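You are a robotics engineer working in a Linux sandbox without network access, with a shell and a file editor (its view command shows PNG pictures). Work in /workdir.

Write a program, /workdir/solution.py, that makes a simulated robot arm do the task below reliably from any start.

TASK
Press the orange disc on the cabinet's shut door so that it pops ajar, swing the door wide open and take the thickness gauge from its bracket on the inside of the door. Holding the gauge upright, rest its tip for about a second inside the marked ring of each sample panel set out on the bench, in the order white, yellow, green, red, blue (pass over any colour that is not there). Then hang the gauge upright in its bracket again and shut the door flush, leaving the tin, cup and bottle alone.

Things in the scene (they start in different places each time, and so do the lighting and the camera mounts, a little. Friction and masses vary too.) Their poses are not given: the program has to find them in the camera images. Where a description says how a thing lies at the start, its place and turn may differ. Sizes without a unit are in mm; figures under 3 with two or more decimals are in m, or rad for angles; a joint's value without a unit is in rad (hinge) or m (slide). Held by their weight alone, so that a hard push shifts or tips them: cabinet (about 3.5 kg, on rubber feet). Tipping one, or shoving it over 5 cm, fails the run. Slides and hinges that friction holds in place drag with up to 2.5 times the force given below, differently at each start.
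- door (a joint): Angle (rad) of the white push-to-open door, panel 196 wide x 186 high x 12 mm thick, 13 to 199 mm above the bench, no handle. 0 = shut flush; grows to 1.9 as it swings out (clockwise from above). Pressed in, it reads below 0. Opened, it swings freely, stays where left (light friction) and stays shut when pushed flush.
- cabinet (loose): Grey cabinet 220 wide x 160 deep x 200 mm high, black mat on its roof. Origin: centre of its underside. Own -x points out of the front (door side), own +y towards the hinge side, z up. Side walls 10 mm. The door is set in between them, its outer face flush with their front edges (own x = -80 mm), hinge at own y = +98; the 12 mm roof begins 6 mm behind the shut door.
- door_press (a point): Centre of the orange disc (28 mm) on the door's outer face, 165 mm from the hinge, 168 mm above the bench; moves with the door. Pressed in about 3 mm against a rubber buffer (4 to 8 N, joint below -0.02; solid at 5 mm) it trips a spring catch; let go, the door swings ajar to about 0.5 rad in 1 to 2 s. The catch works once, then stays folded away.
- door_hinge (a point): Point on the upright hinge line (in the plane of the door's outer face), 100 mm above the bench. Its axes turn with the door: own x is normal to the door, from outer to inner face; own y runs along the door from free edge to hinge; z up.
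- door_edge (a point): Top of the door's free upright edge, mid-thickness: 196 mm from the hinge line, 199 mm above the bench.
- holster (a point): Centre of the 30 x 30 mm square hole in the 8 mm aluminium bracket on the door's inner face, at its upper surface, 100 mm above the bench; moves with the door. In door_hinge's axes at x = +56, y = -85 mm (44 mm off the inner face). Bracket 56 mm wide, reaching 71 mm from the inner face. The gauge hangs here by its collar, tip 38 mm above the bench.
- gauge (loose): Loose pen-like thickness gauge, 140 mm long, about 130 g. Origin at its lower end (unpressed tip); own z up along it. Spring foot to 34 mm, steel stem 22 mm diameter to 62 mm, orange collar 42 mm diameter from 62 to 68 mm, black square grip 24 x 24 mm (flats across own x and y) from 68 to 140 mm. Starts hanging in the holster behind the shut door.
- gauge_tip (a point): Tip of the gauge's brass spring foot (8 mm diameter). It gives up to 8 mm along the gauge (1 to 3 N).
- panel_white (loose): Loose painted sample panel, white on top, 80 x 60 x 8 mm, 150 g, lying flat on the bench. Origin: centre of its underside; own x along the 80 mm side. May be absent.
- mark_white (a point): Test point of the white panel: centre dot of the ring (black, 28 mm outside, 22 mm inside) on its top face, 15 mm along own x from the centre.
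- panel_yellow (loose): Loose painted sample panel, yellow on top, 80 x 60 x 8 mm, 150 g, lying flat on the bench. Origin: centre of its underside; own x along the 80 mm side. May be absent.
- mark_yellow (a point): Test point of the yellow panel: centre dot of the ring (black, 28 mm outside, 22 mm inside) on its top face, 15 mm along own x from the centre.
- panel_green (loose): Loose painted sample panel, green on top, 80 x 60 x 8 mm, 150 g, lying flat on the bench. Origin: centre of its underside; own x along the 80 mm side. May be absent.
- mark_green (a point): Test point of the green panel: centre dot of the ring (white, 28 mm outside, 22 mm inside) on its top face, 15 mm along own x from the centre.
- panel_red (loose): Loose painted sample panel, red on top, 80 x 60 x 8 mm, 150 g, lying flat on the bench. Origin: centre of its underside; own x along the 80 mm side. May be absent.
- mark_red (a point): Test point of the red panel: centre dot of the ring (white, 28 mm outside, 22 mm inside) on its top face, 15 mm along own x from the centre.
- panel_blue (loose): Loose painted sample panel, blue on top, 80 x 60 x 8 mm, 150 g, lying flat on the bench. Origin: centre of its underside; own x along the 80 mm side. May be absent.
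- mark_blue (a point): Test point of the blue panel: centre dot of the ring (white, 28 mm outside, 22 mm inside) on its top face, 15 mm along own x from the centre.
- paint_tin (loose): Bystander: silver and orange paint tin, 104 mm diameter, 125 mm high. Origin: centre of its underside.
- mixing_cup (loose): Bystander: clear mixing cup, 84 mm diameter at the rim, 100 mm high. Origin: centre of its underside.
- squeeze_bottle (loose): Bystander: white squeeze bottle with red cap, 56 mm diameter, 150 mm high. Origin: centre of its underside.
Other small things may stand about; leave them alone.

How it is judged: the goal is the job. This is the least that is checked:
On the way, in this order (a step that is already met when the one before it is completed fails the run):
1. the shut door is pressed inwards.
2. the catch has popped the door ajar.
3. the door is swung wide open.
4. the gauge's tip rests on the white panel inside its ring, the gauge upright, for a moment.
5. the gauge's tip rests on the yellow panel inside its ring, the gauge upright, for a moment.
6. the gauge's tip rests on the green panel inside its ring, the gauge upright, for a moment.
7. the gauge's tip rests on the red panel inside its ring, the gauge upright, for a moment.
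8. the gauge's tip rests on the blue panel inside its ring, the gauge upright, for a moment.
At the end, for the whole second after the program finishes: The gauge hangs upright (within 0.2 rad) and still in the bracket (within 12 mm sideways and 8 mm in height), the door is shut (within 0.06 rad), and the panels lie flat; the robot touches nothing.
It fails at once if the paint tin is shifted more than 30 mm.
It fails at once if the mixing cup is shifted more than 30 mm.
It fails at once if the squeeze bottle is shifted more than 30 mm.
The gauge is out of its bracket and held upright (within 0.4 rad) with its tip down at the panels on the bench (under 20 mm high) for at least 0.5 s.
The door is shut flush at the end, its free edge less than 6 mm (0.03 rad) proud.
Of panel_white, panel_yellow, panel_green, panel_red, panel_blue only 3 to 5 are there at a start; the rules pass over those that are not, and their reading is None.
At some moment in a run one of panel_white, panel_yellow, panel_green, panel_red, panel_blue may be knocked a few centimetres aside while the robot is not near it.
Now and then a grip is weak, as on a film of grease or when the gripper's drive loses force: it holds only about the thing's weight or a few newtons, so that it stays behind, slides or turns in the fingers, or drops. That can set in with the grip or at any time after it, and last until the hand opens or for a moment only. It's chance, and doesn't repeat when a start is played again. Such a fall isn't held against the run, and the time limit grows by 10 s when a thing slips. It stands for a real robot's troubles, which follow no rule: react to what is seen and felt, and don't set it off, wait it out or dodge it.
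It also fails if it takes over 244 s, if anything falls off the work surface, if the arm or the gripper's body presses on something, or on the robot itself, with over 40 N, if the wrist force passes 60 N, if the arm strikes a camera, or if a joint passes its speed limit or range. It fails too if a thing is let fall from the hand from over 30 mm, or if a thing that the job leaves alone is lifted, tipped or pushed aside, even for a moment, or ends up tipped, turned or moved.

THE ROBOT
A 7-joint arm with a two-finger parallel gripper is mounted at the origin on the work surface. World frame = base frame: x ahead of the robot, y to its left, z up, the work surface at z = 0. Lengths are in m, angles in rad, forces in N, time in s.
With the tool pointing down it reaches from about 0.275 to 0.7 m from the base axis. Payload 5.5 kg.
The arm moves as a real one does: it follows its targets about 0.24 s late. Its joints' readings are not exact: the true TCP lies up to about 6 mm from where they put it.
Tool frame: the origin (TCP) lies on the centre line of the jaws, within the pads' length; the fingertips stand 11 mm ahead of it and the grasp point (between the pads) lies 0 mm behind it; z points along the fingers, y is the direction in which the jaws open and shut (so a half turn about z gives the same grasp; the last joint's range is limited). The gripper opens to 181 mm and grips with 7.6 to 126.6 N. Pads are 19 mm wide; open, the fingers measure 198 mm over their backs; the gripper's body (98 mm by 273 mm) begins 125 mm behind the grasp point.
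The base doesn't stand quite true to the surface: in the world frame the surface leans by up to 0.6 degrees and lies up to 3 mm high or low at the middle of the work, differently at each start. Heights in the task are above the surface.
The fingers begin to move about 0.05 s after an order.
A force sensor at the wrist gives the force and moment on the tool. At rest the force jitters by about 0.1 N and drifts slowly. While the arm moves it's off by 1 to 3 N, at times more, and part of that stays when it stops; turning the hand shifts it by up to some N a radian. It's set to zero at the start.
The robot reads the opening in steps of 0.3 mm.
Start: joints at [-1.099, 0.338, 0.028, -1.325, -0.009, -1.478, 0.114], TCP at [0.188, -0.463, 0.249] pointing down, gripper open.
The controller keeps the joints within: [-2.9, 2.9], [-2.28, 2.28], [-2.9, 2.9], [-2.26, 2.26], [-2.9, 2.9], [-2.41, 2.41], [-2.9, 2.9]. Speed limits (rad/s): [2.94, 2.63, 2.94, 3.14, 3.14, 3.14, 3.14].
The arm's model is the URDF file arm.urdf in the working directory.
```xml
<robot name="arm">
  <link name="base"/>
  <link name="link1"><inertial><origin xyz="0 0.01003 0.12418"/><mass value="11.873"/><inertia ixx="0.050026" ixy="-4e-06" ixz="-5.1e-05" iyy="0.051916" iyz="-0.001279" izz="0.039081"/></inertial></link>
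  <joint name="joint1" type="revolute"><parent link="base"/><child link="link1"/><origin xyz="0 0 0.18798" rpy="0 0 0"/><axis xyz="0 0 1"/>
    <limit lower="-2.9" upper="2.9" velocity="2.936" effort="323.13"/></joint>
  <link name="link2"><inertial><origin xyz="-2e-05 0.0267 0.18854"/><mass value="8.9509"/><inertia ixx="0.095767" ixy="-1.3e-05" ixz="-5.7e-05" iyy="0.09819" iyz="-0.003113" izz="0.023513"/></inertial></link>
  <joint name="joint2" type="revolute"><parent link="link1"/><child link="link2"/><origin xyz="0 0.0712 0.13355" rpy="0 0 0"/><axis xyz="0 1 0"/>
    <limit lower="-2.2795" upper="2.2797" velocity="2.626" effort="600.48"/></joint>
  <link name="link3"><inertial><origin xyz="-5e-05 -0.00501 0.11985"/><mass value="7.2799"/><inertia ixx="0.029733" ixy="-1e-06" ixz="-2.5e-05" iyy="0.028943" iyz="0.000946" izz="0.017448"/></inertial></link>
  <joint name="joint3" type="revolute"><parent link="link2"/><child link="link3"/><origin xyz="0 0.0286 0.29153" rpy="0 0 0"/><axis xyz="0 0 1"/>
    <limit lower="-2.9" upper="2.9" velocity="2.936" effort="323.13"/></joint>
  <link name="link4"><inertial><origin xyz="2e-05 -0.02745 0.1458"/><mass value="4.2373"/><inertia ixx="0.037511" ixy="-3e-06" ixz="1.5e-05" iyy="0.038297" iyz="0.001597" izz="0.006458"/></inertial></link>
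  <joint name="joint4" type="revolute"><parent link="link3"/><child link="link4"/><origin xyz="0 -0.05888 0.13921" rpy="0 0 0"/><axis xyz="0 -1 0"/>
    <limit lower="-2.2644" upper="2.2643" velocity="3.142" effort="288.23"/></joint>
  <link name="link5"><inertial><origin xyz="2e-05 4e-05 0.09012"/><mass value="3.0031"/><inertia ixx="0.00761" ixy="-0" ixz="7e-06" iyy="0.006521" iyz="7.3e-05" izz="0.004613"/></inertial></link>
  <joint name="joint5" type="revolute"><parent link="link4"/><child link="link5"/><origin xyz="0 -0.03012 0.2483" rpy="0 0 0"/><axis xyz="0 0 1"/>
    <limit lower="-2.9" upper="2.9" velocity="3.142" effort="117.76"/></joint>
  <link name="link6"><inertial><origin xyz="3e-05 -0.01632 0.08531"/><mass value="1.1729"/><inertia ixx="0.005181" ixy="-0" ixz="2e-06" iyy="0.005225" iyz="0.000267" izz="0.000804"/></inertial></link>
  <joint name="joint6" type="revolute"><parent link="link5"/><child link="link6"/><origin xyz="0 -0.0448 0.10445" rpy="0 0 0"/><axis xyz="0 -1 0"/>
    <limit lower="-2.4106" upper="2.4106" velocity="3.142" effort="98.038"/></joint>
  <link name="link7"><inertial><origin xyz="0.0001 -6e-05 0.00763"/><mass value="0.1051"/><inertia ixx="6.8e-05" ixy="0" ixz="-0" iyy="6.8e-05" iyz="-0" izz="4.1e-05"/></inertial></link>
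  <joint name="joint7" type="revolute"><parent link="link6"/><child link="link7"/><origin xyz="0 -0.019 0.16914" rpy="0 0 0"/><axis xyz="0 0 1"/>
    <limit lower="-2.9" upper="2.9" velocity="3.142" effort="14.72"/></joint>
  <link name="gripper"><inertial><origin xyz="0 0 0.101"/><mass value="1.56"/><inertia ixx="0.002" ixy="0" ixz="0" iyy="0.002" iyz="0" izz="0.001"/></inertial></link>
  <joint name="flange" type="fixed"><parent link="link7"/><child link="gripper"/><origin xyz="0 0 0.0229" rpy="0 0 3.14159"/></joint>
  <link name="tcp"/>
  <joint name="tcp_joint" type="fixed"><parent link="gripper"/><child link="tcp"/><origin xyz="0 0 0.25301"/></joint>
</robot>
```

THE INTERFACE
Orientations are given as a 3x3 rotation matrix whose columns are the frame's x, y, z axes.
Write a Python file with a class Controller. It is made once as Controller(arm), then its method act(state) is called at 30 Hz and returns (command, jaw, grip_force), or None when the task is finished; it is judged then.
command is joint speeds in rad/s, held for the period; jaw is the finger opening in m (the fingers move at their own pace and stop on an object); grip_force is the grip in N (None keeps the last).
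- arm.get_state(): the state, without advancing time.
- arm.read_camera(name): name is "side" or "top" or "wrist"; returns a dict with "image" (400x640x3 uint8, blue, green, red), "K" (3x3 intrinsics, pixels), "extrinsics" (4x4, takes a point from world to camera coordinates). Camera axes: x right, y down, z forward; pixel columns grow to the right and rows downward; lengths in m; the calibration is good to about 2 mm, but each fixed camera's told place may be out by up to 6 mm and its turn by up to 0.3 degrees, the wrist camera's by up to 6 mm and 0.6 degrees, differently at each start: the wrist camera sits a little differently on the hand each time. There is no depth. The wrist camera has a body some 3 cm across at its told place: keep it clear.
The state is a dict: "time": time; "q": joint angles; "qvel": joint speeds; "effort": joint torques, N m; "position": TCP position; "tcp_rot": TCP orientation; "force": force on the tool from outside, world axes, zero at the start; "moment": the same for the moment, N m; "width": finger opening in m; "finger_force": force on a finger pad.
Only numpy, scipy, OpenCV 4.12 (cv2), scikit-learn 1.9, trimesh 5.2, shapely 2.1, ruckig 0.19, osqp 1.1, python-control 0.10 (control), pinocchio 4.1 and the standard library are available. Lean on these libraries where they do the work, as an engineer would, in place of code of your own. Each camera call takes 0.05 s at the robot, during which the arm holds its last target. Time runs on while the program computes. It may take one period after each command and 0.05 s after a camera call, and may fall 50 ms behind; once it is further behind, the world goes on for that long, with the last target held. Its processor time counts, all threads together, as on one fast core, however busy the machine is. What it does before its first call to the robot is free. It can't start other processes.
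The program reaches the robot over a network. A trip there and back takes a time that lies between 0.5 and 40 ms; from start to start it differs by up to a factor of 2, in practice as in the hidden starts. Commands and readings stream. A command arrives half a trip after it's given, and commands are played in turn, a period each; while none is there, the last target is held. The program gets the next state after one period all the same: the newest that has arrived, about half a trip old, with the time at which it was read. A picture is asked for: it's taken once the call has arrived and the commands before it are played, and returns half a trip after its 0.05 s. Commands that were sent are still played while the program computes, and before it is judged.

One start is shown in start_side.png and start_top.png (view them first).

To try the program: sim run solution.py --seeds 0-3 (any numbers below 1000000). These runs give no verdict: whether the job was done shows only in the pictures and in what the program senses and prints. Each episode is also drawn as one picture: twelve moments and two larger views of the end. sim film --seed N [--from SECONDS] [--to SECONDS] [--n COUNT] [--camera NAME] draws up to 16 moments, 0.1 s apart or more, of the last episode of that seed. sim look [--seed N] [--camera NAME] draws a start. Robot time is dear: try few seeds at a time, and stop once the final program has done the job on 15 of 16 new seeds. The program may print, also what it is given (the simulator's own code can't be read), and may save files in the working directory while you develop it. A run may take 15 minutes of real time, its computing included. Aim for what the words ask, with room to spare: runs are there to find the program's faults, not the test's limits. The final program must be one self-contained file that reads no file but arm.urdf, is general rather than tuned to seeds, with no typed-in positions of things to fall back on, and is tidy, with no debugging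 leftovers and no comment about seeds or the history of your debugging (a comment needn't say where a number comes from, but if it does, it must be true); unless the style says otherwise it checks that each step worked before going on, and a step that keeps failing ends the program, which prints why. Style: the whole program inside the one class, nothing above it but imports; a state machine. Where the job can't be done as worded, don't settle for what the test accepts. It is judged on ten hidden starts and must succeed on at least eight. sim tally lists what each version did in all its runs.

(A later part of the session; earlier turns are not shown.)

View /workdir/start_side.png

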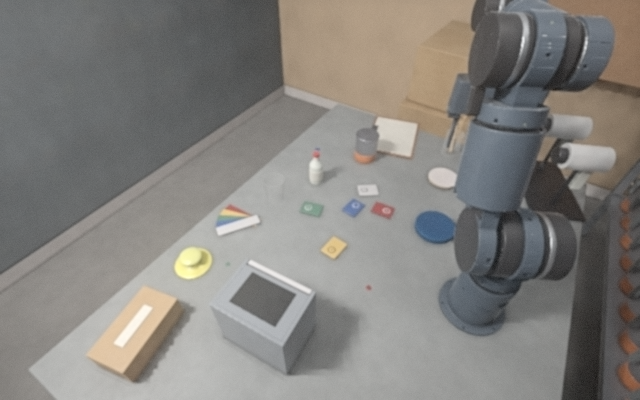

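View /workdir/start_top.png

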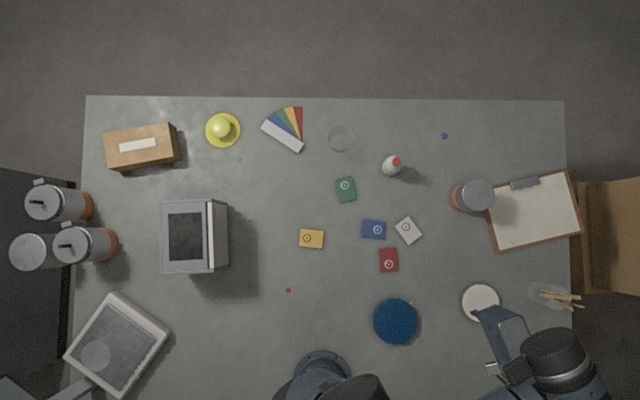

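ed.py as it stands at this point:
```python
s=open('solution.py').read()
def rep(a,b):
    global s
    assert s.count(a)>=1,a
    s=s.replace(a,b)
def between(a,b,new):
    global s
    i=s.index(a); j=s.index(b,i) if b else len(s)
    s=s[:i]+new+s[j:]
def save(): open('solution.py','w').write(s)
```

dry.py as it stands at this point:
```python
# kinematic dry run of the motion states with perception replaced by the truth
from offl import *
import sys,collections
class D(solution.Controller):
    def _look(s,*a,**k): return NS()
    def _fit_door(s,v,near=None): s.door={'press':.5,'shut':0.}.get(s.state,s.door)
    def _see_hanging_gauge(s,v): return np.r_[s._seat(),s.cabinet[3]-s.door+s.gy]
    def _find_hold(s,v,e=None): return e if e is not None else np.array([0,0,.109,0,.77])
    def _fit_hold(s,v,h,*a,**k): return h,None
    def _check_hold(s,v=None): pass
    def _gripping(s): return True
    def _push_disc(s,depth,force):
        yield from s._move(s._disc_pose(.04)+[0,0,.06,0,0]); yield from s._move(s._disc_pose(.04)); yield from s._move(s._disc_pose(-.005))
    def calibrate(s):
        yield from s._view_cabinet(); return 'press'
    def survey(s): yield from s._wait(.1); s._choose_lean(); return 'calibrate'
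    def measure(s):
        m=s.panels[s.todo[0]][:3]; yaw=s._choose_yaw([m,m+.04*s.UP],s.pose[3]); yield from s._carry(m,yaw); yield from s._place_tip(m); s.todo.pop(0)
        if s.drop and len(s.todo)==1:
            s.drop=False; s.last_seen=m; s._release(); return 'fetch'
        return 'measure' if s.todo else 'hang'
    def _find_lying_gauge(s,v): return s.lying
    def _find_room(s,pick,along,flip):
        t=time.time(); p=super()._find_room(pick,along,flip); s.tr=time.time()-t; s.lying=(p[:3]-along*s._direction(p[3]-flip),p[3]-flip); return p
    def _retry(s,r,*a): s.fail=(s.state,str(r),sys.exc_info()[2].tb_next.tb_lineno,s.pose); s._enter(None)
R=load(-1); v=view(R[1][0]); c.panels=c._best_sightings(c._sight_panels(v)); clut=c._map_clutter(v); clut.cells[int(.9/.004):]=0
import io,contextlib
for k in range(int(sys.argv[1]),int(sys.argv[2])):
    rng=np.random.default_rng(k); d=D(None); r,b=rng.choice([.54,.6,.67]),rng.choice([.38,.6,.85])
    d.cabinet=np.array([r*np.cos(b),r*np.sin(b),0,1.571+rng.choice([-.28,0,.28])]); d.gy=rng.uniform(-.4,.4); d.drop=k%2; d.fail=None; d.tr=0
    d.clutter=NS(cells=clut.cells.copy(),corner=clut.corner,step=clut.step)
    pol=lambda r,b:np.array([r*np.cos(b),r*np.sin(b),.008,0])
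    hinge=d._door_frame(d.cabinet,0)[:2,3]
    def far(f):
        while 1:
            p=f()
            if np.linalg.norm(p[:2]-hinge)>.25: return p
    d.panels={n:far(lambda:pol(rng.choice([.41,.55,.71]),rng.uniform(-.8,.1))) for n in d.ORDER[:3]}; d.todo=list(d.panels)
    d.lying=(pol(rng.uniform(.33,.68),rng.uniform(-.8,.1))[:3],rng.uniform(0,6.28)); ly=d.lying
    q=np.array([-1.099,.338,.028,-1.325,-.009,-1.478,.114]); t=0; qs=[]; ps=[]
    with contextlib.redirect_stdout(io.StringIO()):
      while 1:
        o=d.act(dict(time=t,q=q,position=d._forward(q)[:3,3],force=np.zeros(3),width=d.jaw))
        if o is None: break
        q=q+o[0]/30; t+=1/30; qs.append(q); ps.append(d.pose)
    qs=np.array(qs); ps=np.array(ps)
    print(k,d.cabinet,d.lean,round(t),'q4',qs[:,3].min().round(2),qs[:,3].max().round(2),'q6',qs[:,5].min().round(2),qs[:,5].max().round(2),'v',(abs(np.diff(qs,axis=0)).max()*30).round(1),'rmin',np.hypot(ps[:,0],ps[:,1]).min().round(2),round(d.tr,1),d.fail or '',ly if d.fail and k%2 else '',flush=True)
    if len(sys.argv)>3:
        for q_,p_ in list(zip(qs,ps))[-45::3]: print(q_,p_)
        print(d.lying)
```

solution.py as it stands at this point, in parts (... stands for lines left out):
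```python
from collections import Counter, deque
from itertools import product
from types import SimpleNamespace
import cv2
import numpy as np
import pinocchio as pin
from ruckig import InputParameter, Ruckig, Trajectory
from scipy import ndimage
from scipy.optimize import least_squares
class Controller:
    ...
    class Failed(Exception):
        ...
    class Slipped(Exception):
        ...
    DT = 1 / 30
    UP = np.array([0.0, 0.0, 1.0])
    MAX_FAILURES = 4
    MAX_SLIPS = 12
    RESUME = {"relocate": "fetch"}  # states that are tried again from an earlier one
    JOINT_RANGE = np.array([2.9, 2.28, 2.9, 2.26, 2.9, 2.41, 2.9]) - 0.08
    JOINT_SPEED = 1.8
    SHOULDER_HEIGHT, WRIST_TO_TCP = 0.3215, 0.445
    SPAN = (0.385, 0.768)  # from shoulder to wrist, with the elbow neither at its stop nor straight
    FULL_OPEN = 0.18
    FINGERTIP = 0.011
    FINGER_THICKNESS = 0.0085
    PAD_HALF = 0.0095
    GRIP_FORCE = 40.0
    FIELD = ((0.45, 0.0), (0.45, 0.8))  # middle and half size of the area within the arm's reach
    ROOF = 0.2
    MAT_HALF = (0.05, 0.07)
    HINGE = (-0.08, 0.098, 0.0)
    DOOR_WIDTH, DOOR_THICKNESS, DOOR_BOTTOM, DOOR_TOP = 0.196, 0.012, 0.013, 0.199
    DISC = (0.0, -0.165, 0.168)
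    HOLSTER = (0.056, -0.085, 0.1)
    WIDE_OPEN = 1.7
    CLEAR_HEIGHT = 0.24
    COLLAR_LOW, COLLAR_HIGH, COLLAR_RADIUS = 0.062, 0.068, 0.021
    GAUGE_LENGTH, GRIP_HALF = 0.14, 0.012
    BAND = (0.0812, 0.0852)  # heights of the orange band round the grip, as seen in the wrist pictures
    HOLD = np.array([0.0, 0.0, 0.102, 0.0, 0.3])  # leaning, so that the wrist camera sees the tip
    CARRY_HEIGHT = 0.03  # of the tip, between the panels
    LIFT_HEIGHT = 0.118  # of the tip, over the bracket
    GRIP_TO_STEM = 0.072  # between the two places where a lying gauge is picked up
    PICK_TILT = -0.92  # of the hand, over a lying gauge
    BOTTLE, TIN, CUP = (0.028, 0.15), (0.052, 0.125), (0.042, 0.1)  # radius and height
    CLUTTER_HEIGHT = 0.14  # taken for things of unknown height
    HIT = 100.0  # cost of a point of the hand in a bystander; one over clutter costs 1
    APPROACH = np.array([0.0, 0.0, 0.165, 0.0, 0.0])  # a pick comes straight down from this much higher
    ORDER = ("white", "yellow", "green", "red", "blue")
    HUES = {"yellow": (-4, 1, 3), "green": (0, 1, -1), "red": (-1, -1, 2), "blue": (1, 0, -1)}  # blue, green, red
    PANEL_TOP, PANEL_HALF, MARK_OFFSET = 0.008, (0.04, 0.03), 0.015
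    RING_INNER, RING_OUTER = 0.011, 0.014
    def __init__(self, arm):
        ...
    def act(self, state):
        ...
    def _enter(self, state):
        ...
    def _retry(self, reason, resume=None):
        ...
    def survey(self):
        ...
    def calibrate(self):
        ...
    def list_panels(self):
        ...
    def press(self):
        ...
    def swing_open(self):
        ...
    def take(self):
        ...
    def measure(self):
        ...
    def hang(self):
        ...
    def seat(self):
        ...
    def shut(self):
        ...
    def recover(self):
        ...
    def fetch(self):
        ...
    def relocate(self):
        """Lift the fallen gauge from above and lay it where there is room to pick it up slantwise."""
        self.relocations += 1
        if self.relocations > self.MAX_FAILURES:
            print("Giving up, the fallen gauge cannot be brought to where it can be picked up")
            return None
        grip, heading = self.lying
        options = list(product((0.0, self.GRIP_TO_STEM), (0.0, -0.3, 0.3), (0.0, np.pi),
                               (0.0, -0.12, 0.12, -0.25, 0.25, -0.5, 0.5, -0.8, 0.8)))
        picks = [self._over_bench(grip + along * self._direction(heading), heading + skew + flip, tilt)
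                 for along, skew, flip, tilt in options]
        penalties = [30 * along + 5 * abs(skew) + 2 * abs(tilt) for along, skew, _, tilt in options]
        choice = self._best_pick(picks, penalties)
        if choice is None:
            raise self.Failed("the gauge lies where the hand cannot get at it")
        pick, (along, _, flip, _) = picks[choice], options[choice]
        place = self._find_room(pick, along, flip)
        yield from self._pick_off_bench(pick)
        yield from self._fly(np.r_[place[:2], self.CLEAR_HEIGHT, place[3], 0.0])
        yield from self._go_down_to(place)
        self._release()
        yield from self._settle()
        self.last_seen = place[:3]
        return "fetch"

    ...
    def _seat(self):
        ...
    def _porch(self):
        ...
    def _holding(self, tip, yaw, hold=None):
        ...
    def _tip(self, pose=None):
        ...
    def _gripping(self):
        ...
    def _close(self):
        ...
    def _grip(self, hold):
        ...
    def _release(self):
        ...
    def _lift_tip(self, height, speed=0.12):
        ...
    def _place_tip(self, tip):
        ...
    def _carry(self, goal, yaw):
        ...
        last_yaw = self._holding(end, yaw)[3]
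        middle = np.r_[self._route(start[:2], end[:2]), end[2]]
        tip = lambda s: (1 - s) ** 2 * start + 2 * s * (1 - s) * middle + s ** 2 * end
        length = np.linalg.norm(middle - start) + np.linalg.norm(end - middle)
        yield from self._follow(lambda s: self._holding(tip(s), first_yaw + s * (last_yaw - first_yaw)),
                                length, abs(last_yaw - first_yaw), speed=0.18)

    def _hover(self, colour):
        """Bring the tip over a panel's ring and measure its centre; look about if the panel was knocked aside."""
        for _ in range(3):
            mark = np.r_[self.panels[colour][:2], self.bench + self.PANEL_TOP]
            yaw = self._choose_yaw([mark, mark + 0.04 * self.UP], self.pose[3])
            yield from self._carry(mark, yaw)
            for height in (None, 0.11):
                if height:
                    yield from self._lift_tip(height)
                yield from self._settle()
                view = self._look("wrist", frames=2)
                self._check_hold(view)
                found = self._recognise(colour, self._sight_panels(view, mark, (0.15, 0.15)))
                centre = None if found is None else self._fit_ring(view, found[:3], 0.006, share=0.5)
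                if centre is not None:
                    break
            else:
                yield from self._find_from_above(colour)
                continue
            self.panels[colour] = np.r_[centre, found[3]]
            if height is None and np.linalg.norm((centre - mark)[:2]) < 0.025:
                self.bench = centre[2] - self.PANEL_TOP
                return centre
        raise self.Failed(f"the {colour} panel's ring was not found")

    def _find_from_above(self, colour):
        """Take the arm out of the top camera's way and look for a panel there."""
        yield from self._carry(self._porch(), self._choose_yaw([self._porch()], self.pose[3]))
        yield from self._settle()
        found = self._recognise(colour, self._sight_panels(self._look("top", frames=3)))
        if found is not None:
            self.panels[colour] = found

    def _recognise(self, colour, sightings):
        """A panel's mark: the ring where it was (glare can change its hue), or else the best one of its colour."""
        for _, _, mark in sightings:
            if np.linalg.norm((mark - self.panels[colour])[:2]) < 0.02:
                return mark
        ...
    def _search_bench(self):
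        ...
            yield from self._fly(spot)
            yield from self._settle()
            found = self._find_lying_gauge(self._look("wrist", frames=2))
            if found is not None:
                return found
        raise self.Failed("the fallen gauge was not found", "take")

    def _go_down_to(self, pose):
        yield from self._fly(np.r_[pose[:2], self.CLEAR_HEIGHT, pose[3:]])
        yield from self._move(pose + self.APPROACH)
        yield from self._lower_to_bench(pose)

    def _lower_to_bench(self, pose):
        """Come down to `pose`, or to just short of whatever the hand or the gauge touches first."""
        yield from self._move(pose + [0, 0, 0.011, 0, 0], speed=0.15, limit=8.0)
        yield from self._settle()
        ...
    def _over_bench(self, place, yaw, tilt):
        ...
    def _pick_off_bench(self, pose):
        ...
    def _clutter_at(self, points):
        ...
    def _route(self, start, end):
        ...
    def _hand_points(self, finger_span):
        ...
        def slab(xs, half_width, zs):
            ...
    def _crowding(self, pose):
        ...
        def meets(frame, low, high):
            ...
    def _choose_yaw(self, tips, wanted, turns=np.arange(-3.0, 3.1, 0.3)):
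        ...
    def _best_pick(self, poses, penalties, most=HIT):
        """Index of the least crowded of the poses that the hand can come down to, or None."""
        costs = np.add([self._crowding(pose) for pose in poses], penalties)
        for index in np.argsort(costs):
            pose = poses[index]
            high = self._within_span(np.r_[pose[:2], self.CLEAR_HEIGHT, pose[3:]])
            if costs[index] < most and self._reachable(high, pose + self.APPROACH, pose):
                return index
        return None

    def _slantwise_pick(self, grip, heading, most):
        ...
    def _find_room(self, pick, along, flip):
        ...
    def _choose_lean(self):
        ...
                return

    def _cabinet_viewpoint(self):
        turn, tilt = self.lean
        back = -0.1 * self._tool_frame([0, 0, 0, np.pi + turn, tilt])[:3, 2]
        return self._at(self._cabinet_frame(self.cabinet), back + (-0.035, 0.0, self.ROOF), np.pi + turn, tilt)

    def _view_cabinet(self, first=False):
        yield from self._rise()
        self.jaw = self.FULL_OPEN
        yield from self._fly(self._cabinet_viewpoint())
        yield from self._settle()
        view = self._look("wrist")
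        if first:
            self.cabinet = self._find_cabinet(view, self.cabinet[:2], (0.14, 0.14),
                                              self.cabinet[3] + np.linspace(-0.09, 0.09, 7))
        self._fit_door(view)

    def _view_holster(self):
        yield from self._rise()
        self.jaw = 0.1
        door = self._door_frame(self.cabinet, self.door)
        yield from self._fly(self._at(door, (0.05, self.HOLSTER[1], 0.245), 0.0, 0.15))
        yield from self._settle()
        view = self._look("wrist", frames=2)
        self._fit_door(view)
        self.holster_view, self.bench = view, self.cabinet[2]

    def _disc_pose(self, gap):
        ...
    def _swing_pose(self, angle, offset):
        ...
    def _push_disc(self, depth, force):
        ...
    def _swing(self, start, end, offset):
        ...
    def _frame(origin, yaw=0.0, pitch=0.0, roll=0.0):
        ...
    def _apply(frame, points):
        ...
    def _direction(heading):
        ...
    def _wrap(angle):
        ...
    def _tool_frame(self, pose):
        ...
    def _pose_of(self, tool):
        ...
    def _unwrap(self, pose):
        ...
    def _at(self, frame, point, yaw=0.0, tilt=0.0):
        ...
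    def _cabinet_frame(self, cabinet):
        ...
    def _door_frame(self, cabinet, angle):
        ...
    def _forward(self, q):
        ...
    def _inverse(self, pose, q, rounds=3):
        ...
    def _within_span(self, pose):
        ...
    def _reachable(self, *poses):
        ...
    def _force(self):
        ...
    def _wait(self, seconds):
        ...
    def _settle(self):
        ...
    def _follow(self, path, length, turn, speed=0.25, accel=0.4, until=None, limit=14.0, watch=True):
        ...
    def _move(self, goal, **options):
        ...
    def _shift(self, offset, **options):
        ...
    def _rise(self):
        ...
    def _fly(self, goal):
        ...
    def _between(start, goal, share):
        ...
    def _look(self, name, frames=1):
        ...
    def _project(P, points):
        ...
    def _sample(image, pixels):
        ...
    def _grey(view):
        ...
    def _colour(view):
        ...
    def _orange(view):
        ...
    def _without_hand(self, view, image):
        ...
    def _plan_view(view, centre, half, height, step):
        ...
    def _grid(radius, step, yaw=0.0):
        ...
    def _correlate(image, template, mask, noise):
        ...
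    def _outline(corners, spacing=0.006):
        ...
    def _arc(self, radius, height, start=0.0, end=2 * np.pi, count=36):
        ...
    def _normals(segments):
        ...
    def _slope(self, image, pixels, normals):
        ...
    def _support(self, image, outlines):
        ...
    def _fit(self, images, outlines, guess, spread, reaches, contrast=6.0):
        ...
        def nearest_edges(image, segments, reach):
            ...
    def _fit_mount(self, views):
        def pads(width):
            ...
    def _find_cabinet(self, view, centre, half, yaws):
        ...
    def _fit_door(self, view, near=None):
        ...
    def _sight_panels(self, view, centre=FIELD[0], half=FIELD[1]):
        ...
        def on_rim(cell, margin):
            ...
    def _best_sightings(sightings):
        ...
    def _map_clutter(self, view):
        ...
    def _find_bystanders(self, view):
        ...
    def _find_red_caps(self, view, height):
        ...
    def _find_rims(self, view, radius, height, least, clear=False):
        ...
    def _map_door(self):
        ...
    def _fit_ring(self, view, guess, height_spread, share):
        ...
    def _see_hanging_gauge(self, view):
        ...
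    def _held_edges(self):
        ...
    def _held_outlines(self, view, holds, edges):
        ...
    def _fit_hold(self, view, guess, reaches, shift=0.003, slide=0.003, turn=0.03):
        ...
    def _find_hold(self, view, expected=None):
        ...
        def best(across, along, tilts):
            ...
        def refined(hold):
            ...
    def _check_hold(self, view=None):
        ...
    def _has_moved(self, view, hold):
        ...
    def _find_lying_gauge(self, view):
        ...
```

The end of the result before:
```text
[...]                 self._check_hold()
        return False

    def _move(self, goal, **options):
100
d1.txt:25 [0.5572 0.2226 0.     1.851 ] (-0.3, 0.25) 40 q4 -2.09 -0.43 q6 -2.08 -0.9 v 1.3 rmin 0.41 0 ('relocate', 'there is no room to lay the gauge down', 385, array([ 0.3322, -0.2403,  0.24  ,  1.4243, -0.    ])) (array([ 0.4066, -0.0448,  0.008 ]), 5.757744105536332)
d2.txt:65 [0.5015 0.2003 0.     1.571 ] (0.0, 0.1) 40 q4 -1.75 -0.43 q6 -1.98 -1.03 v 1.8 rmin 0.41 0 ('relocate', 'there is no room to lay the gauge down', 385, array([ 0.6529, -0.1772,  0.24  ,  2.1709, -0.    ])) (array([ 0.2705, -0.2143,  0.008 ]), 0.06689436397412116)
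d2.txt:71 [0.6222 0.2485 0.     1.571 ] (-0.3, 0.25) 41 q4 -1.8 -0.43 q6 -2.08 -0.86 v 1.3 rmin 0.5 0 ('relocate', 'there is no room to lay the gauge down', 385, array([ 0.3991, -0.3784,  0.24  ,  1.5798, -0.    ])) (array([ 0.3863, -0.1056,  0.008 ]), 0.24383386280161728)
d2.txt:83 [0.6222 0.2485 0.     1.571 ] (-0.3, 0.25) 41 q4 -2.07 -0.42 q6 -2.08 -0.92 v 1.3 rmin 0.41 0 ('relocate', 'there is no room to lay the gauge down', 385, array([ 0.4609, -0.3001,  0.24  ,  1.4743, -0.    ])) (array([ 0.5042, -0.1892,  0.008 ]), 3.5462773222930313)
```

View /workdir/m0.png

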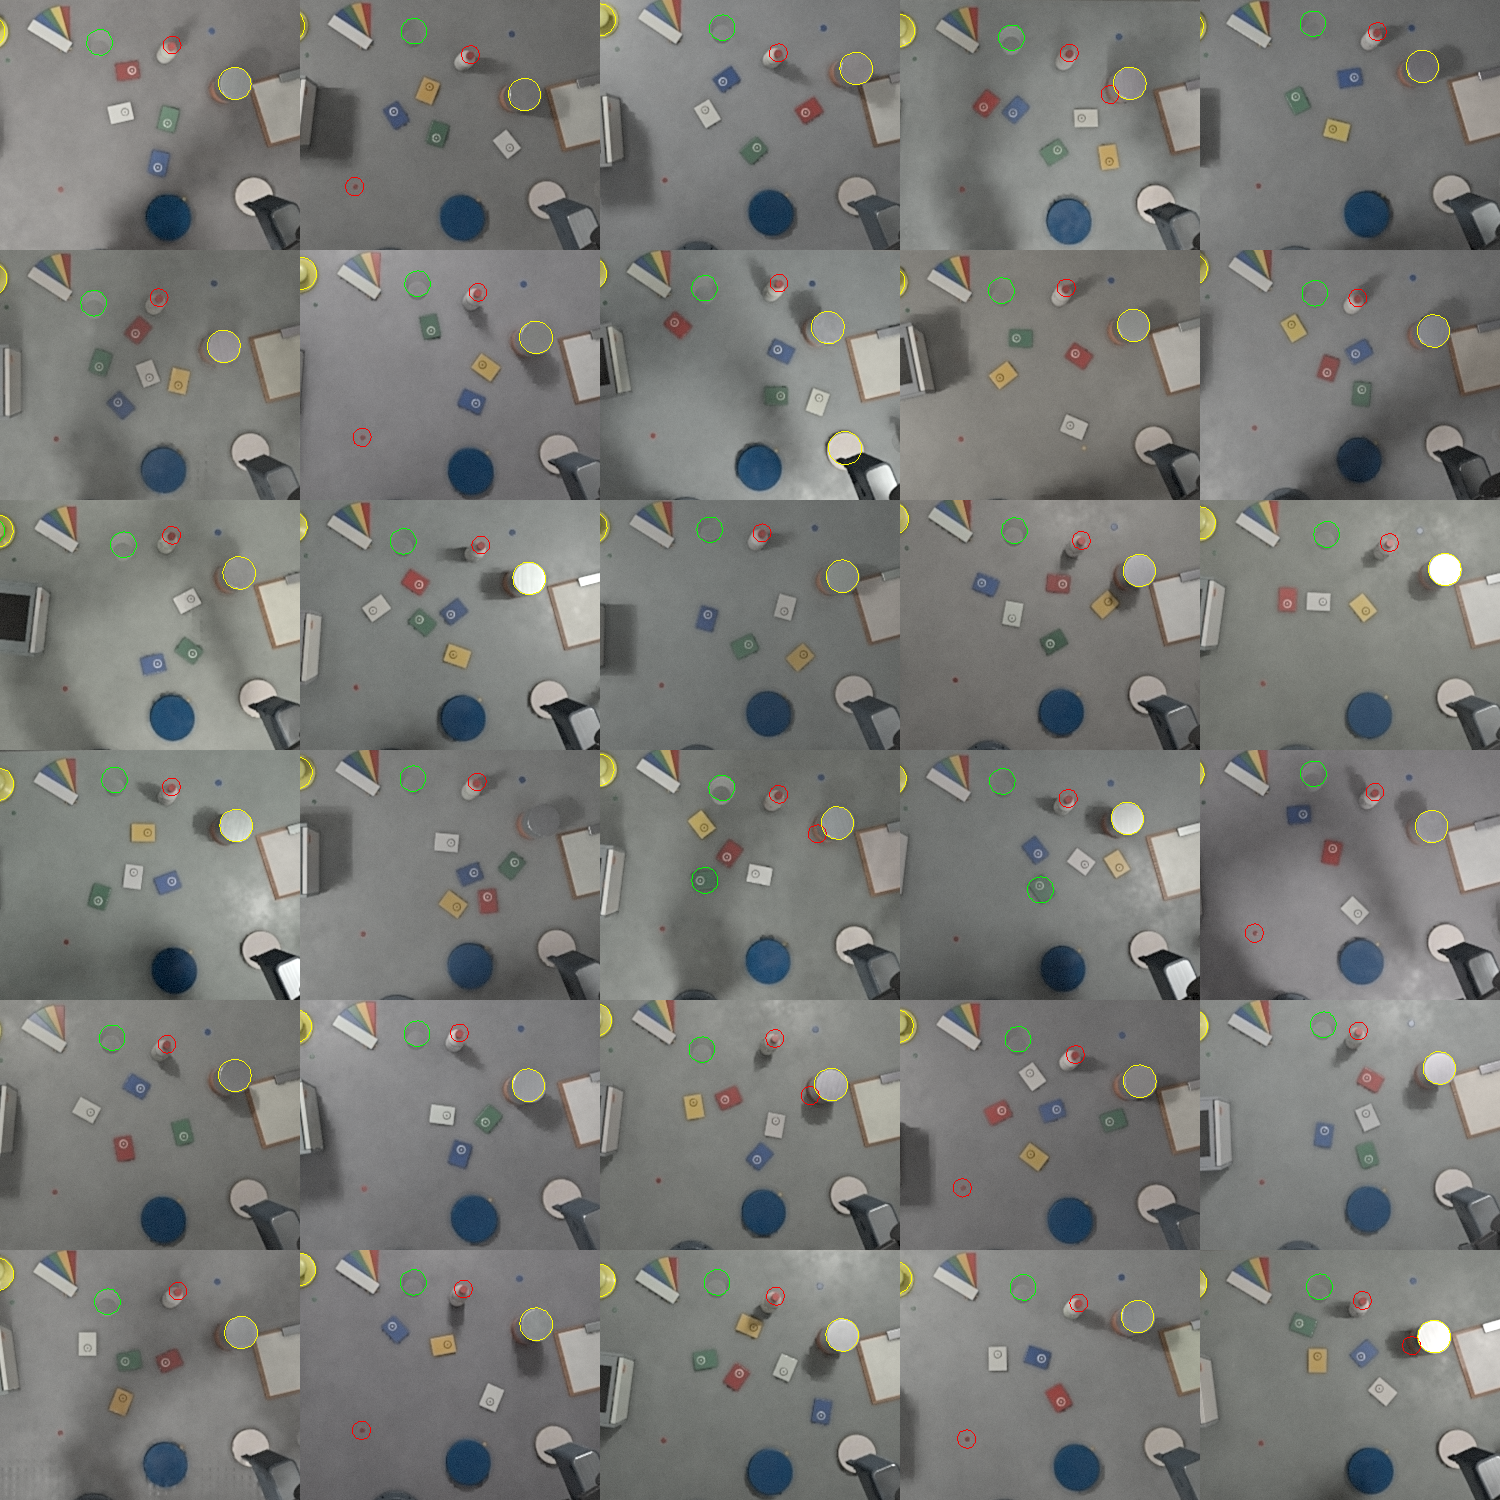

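```bash
cd /workdir && sed 's/t=time.time(); p=super()._find_room(pick,along,flip)/print("PICK",pick,along,flip,s.pose,s.q,file=sys.stderr); t=time.time(); p=super()._find_room(pick,along,flip)/' dry.py > dry2.py; for k in 25 65 71 83; do ( time python3 dry2.py $k $((k+1)) ) 2>&1 | grep -v '^$\|user\|sys' | cut -c1-220; done
```

```text
PICK [ 0.4066 -0.0448  0.016  -0.2254  0.    ] 0.0 0.0 [ 0.3322 -0.2403  0.24    1.4243 -0.    ] [-0.521   0.1316  0.028  -1.6192 -0.0037 -1.3908 -1.9168]
25 [0.5572 0.2226 0.     1.851 ] (-0.3, 0.25) 40 q4 -2.09 -0.43 q6 -2.08 -0.9 v 1.3 rmin 0.41 0 ('relocate', 'there is no room to lay the gauge down', 385, array([ 0.3322, -0.2403,  0.24  ,  1.4243, -0.    ])) (array([ 0
real	0m4.289s
PICK [ 0.3423 -0.2095  0.016   0.3669  0.    ] 0.072 0.0 [ 0.6529 -0.1772  0.24    2.1709 -0.    ] [-0.1927  0.878   0.028  -0.434  -0.0223 -1.8297 -2.3514]
65 [0.5015 0.2003 0.     1.571 ] (0.0, 0.1) 40 q4 -1.75 -0.43 q6 -1.98 -1.03 v 1.8 rmin 0.41 0 ('relocate', 'there is no room to lay the gauge down', 385, array([ 0.6529, -0.1772,  0.24  ,  2.1709, -0.    ])) (array([ 0.
real	0m3.923s
PICK [ 0.3863 -0.1056  0.016   0.2438  0.    ] 0.0 0.0 [ 0.3991 -0.3784  0.24    1.5798 -0.    ] [-0.679   0.4629  0.028  -1.167  -0.0125 -1.5119 -2.233 ]
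71 [0.6222 0.2485 0.     1.571 ] (-0.3, 0.25) 41 q4 -1.8 -0.43 q6 -2.08 -0.86 v 1.3 rmin 0.5 0 ('relocate', 'there is no room to lay the gauge down', 385, array([ 0.3991, -0.3784,  0.24  ,  1.5798, -0.    ])) (array([ 0.
real	0m4.707s
PICK [ 0.5042 -0.1892  0.016  -2.7369  0.    ] 0.0 0.0 [ 0.4609 -0.3001  0.24    1.4743 -0.    ] [-0.4974  0.4629  0.028  -1.167  -0.0125 -1.5119 -1.9459]
83 [0.6222 0.2485 0.     1.571 ] (-0.3, 0.25) 41 q4 -2.07 -0.42 q6 -2.08 -0.92 v 1.3 rmin 0.41 0 ('relocate', 'there is no room to lay the gauge down', 385, array([ 0.4609, -0.3001,  0.24  ,  1.4743, -0.    ])) (array([ 
real	0m4.672s
```

```bash
cd /workdir && cat > e3.py <<'EOF'
from ed import *
rep('''        yield from self._fly(np.r_[place[:2], self.CLEAR_HEIGHT, place[3], 0.0])
        yield from self._go_down_to(place)
''','''        yield from self._go_down_to(place)
''')
rep('''    def _go_down_to(self, pose):
        yield from self._fly(np.r_[pose[:2], self.CLEAR_HEIGHT, pose[3:]])
        yield from self._move(pose + self.APPROACH)
''','''    def _way_down(self, pose):
        """Stations above `pose`: the hand turns, then tilts, then comes straight down."""
        level, tilted = (self._within_span(np.r_[pose[:2], self.CLEAR_HEIGHT, pose[3], tilt]) for tilt in (0, pose[4]))
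        return level, tilted, pose + self.APPROACH

    def _go_down_to(self, pose):
        level, tilted, above = self._way_down(pose)
        yield from self._fly(level)
        yield from self._move(tilted)
        yield from self._move(above)
''')
rep('''            pose = poses[index]
            high = self._within_span(np.r_[pose[:2], self.CLEAR_HEIGHT, pose[3:]])
            if costs[index] < most and self._reachable(high, pose + self.APPROACH, pose):
''','''            if costs[index] < most and self._reachable(*self._way_down(poses[index]), poses[index]):
''')
save()
EOF
python3 e3.py; awk 'length>120' solution.py; (python3 dry.py 0 70 > d1.txt & python3 dry.py 70 140 > d2.txt; wait); cat d1.txt d2.txt | wc -l; grep "('" d1.txt d2.txt | cut -c1-330; awk '{print $NF}' d1.txt d2.txt | sort -n | tail -3
```

```text
140
d2.txt:113 [0.5015 0.2003 0.     1.851 ] (0.0, 0.1) 40 q4 -1.54 -0.4 q6 -1.99 -1.28 v 0.9 rmin 0.48 0 ('relocate', 'there is no room to lay the gauge down', 385, array([ 0.5161, -0.1901,  0.24  , -1.6332, -0.    ])) (array([ 0.5411, -0.204 ,  0.008 ]), 3.855807427507819)
1.8
2.0
3.855807427507819)
```

```bash
cd /workdir && python3 dry2.py 113 114 | cut -c1-200; sim run solution.py --seeds 200-203
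```

```text
113 [0.5015 0.2003 0.     1.851 ] (0.0, 0.1) 40 q4 -1.54 -0.4 q6 -1.99 -1.28 v 0.9 rmin 0.48 0 ('relocate', 'there is no room to lay the gauge down', 385, array([ 0.5161, -0.1901,  0.24  , -1.6332, -0
seed 200: ran (120.46 s, 0.82 s of it while the program computed)
  peaks (forces smoothed over 0.04 s; joint_speed as a share of its limit): {'wrist_N': 8.61, 'joint_speed': 0.44}
  printed:
    Panels: yellow, green, red, blue
    Done: the panels are gauged, the gauge hangs in its bracket and the door is shut.
seed 201: ran (122.24 s, 0.58 s of it while the program computed)
  peaks (forces smoothed over 0.04 s; joint_speed as a share of its limit): {'wrist_N': 9.04, 'joint_speed': 0.35}
  printed:
    Panels: white, yellow, green, red, blue
    85.7 s, measure: the red panel's ring was not found; trying again
    97.1 s, measure: the red panel's ring was not found; trying again
    109.1 s, measure: the red panel's ring was not found; trying again
    Giving up, 'measure' keeps failing: the red panel's ring was not found
seed 202: ran (115.06 s, 0.68 s of it while the program computed)
  peaks (forces smoothed over 0.04 s; joint_speed as a share of its limit): {'wrist_N': 9.0, 'joint_speed': 0.4}
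  printed:
    Panels: green, red, blue
    Done: the panels are gauged, the gauge hangs in its bracket and the door is shut.
seed 203: ran (128.09 s, 1.32 s of it while the program computed)
  peaks (forces smoothed over 0.04 s; joint_speed as a share of its limit): {'wrist_N': 8.99, 'joint_speed': 0.51}
  printed:
    Panels: green, red, blue
    39.5 s: the gauge has slipped in the fingers
    Done: the panels are gauged, the gauge hangs in its bracket and the door is shut.
seed 200 drawn, picture: /workdir/pics/film_23_200.png
seed 201 drawn, picture: /workdir/pics/film_23_201.png
seed 202 drawn, picture: /workdir/pics/film_23_202.png
seed 203 drawn, picture: /workdir/pics/film_23_203.png
4 run
PICK [ 0.5411 -0.204   0.0192 -2.4274  0.5   ] 0.0 0.0 [ 0.5161 -0.1901  0.24   -1.6332 -0.    ] [-0.2731  0.4629  0.028  -1.167  -0.0125 -1.5119  1.3859]
```

View /workdir/pics/film_23_201.png

```bash
cd /workdir && sim film --seed 201 --from 66 --to 86 --n 8 --camera wrist; sim look --seed 201 --camera top; cat sheet.py rev.py
```

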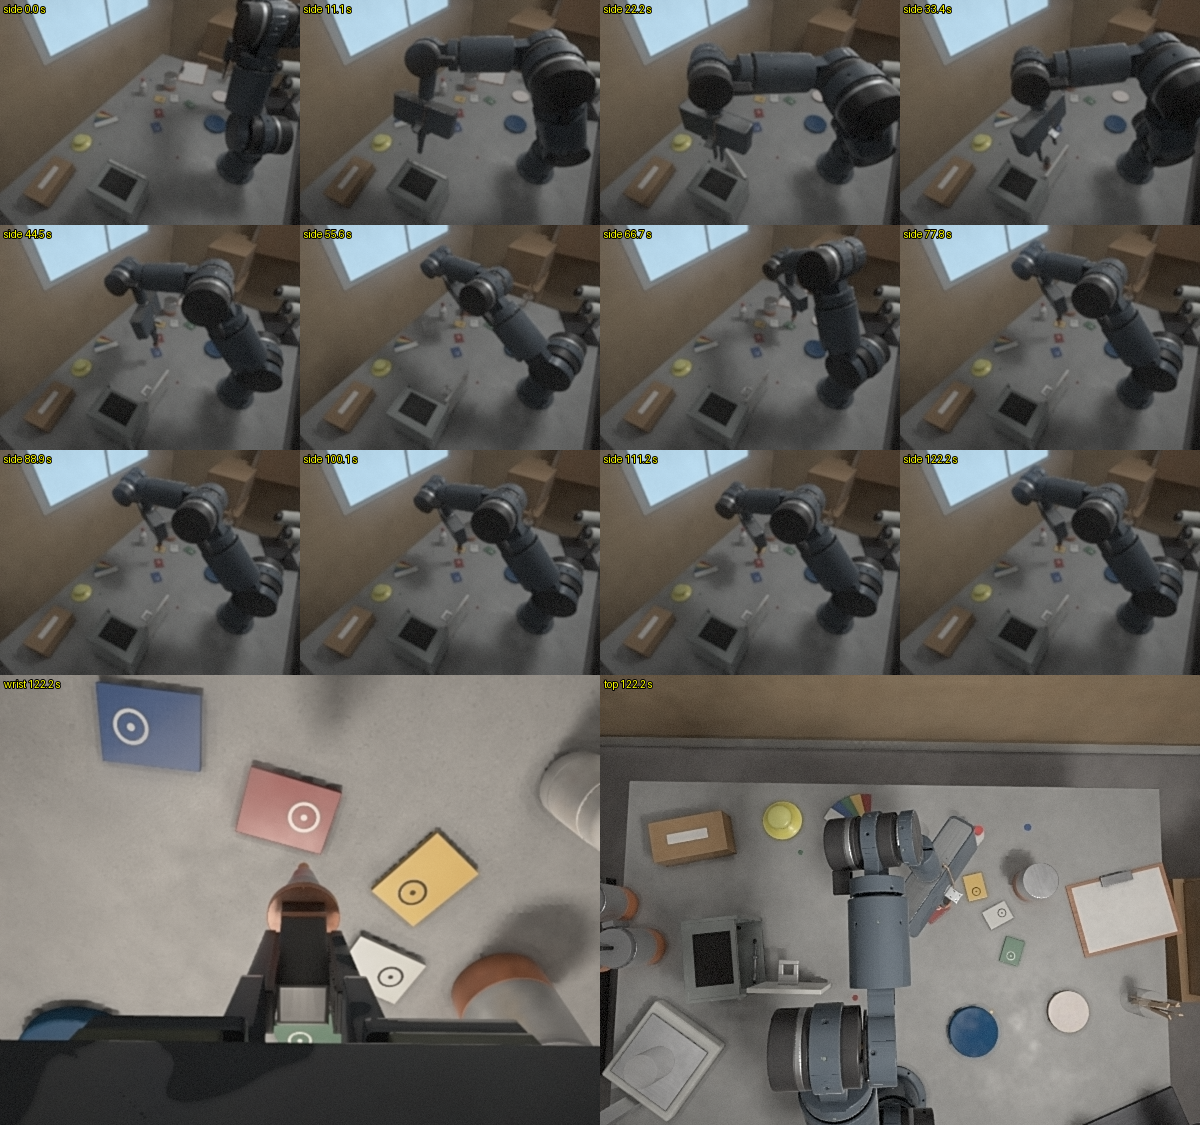

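```text
picture: /workdir/pics/part_4_201.png
picture: /workdir/pics/look_38.png
import cv2,numpy as np,pickle,glob,sys
f=sorted(glob.glob('data/run*'))[int(sys.argv[1])] if len(sys.argv[1])<4 else sys.argv[1]
log,shots=pickle.load(open(f,'rb'))[:2]
sel=[int(a) for a in sys.argv[2:]]
if not sel:
    for i,s in enumerate(shots): print(i,s[0],s[1],round(s[3]['time'],1))
    sys.exit()
ims=[]
for i in sel:
    im=shots[i][2]['image']; im=im.copy() if im.ndim==3 else cv2.imdecode(im,1); cv2.putText(im,f'{i} {shots[i][0]} {shots[i][3]["time"]:.1f}',(5,15),0,.5,(0,255,255)); ims.append(im)
if len(ims)%2: ims.append(ims[0]*0)
cv2.imwrite('m0.png',np.vstack([np.hstack(ims[i:i+2]) for i in range(0,len(ims),2)]))
from offl import *
import sys
log,shots,fits=pickle.load(open(sys.argv[1],'rb'))
t0,t1=(float(a) for a in sys.argv[2:4]) if len(sys.argv)>2 else (0,999)
T=np.array([l[0]['time'] for l in log])
for f in fits:
    sh=shots[f[0]]; t=sh[3]['time']
    if t0<=t<=t1:
        extra=''
        if f[1]=='_fit_ring':
            view(sh); c.reading=sh[3]; extra=f'tip-ring {((c._tip()-f[2])*1e3).round(1)} Fz {sh[3]["force"][2]:.1f}'
        print(f[0],round(t,1),sh[0],f[1],f[2],f[3].sum(),len(f[3]),extra)
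```

View /workdir/pics/part_4_201.png

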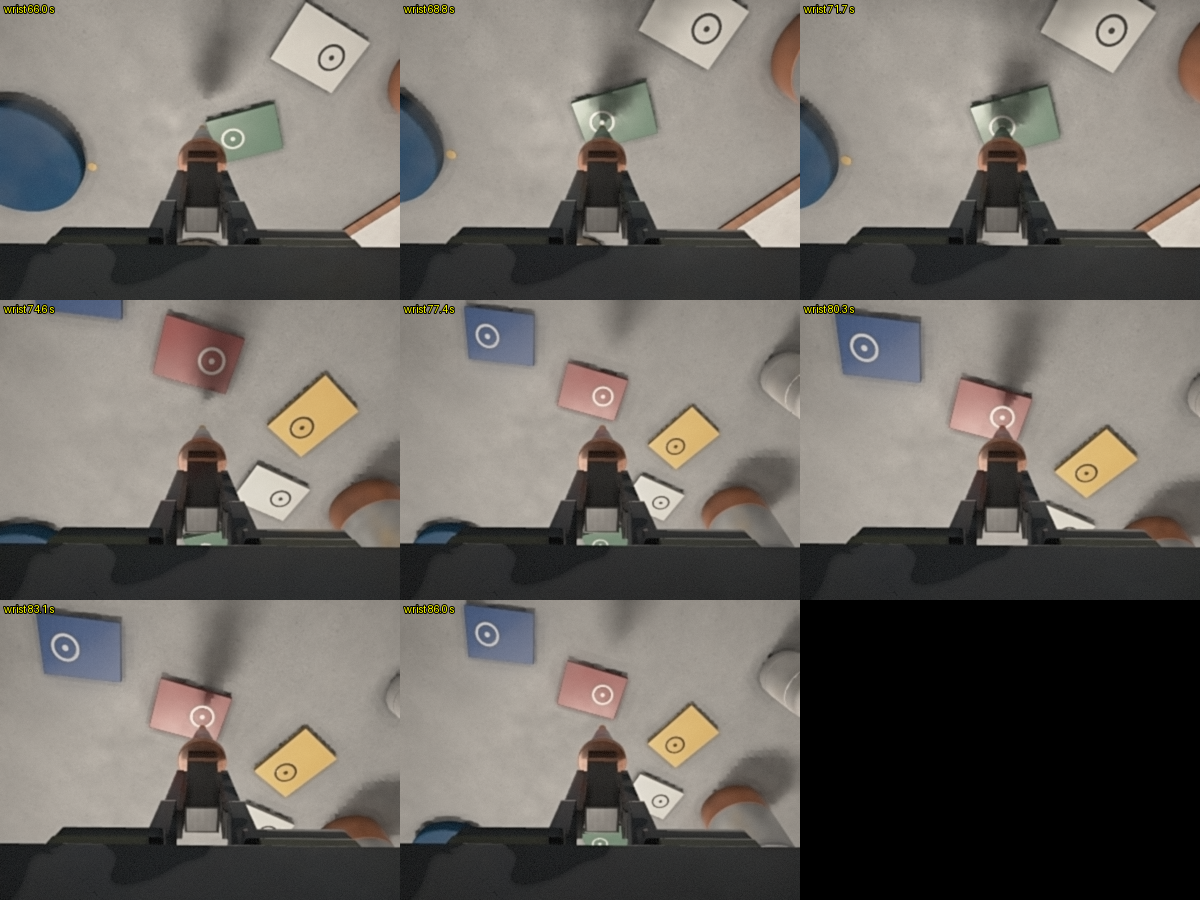

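```bash
cd /workdir && cat > e4.py <<'EOF'
from ed import *
between("    def _hover(self, colour):","    def _find_from_above(",'''    def _hover(self, colour):
        """Bring the tip over a panel's ring and measure its centre.

        If the ring does not show (glare, or the panel was knocked aside), it is looked for from higher up,
        then with the top camera, and then from another side.
        """
        for attempt in range(3):
            mark = np.r_[self.panels[colour][:2], self.bench + self.PANEL_TOP]
            turn = 0.6 if attempt == 2 or self.failures["measure"] else 0.0
            yield from self._carry(mark, self._choose_yaw([mark, mark + 0.04 * self.UP], self.pose[3] + turn))
            centre = yield from self._see_ring(colour, mark, height_spread=0.006)
            if centre is None:
                yield from self._lift_tip(0.09)
                centre = yield from self._see_ring(colour, mark, height_spread=0.002)
            if centre is None:
                yield from self._find_from_above(colour)
            elif np.linalg.norm((centre - mark)[:2]) < 0.025:
                self.bench = centre[2] - self.PANEL_TOP
                return centre
        raise self.Failed(f"the {colour} panel's ring was not found")

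    def _see_ring(self, colour, near, height_spread):
        """Centre of a panel's ring as the wrist camera now sees it, or None."""
        yield from self._settle()
        view = self._look("wrist", frames=2)
        self._check_hold(view)
        found = self._recognise(colour, self._sight_panels(view, near, (0.15, 0.15)))
        centre = None if found is None else self._fit_ring(view, found[:3], height_spread, share=0.5)
        if centre is not None:
            self.panels[colour] = np.r_[centre, found[3]]
        return centre

''')
rep('''    def _view_cabinet(self, first=False):
''','''    def _sidestep(self):
        """A shift of the viewpoint that differs at each new try, in case glare spoilt the last picture."""
        tries = self.failures[self.state]
        return np.r_[0.025 * min(tries, 1) * self._direction(2.1 * tries), 0.0, 0.0]

    def _view_cabinet(self, first=False):
''')
rep("yield from self._fly(self._cabinet_viewpoint())","yield from self._fly(self._cabinet_viewpoint() + self._sidestep())")
rep("(0.05, self.HOLSTER[1], 0.245), 0.0, 0.15))","(0.05, self.HOLSTER[1], 0.245), 0.0, 0.15) + self._sidestep())")
save()
EOF
python3 e4.py; awk 'length>120' solution.py; sim run dev.py --seeds 201; python3 rev.py $(ls data/run* | tail -1) | grep -v _fit_hold
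```

View /workdir/pics/film_23_203.png

```text
seed 201: ran (138.45 s, 1.07 s of it while the program computed)
  peaks (forces smoothed over 0.04 s; joint_speed as a share of its limit): {'wrist_N': 9.11, 'joint_speed': 0.35}
  printed:
    0.1>calibrate   5.8>list_panels   Panels: white, yellow, green, red, blue
    10.1>press   21.4>swing_open door 0.508  34.0>take door 1.688  42.7>measure   52.8>measure   60.9>measure   71.8>measure   82.9>measure   94.0>hang  
    100.7>seat door 1.701 
    110.7>shut door 1.700 
    Done: the panels are gauged, the gauge hangs in its bracket and the door is shut.
    136.9>None door 0.000 
    data/run_1799225238371463108.pk
seed 201 drawn, picture: /workdir/pics/film_24_201.png
1 run
3 5.8 calibrate _fit_mount [-0.0019  0.0005  0.0007  0.0089  0.0049 -0.0012] 201 222 
5 10.1 list_panels _fit_door [ 0.4265  0.477  -0.0016  1.682 ] 82 82 
5 10.1 list_panels _fit_door [ 0.4264  0.477  -0.0016  1.6818  0.0004] 189 193 
6 21.4 press _fit_door [ 0.4264  0.477  -0.0017  1.6821] 82 82 
6 21.4 press _fit_door [ 0.4264  0.477  -0.0018  1.6807  0.5082] 188 193 
7 34.0 swing_open _fit_door [ 0.4253  0.4761 -0.0019  1.6812] 53 82 
7 34.0 swing_open _fit_door [ 0.4252  0.4766 -0.0027  1.6811  1.688 ] 175 275 
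7 34.0 swing_open _see_hanging_gauge [ 0.3923  0.3011  0.0352 -0.007 ] 34 36 
26 47.8 measure _fit_ring [ 0.5606 -0.3379  0.0011] 58 72 tip-ring [ 2.2  2.4 34.8] Fz -1.5
27 51.8 measure _fit_ring [ 0.5606 -0.3379  0.001 ] 43 72 tip-ring [ 0.1 -0.7 -2.8] Fz 1.2
33 55.9 measure _fit_ring [ 0.6281 -0.2585  0.003 ] 58 72 tip-ring [ 0.3  0.3 28.5] Fz -1.0
34 59.9 measure _fit_ring [ 0.6282 -0.2585  0.003 ] 43 72 tip-ring [ 0.2 -0.7 -3.7] Fz 0.9
43 65.5 measure _fit_ring [ 0.427  -0.3648 -0.0011] 72 72 tip-ring [-12.7  46.3  34.5] Fz -1.0
46 67.2 measure _fit_ring [ 0.4265 -0.3648 -0.0023] 63 72 tip-ring [ 1.2  0.2 35.8] Fz -1.1
47 70.8 measure _fit_ring [ 0.4265 -0.3649 -0.0023] 44 72 tip-ring [ 0.5 -0.1  0. ] Fz 0.8
58 77.5 measure _fit_ring [ 0.5829 -0.14   -0.0001] 72 72 tip-ring [ 1.3  2.4 79.7] Fz -1.1
59 81.9 measure _fit_ring [ 0.5827 -0.1401 -0.    ] 44 72 tip-ring [ 0.6 -0.4 -1.1] Fz 1.0
70 88.9 measure _fit_ring [ 0.5105 -0.0009  0.    ] 72 72 tip-ring [ 3.8 11.2 82. ] Fz -1.0
71 93.0 measure _fit_ring [ 0.5104 -0.0011 -0.    ] 44 72 tip-ring [ 0.6 -0.   0.5] Fz 0.8
83 100.7 hang _fit_door [ 0.425   0.4762 -0.0018  1.6823] 44 82 
83 100.7 hang _fit_door [ 0.4247  0.4768 -0.0027  1.6841  1.7007] 159 275 
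91 110.7 seat _fit_door [ 0.4253  0.4761 -0.0019  1.6817] 52 82 
91 110.7 seat _fit_door [ 0.4251  0.4766 -0.0027  1.6819  1.7   ] 174 275 
91 110.7 seat _see_hanging_gauge [ 0.3924  0.3009  0.0353 -0.018 ] 36 36 
92 136.9 shut _fit_door [ 0.4264  0.477  -0.0016  1.6821] 82 82 
92 136.9 shut _fit_door [ 0.4264  0.477  -0.0017  1.6821  0.0002] 191 193
```

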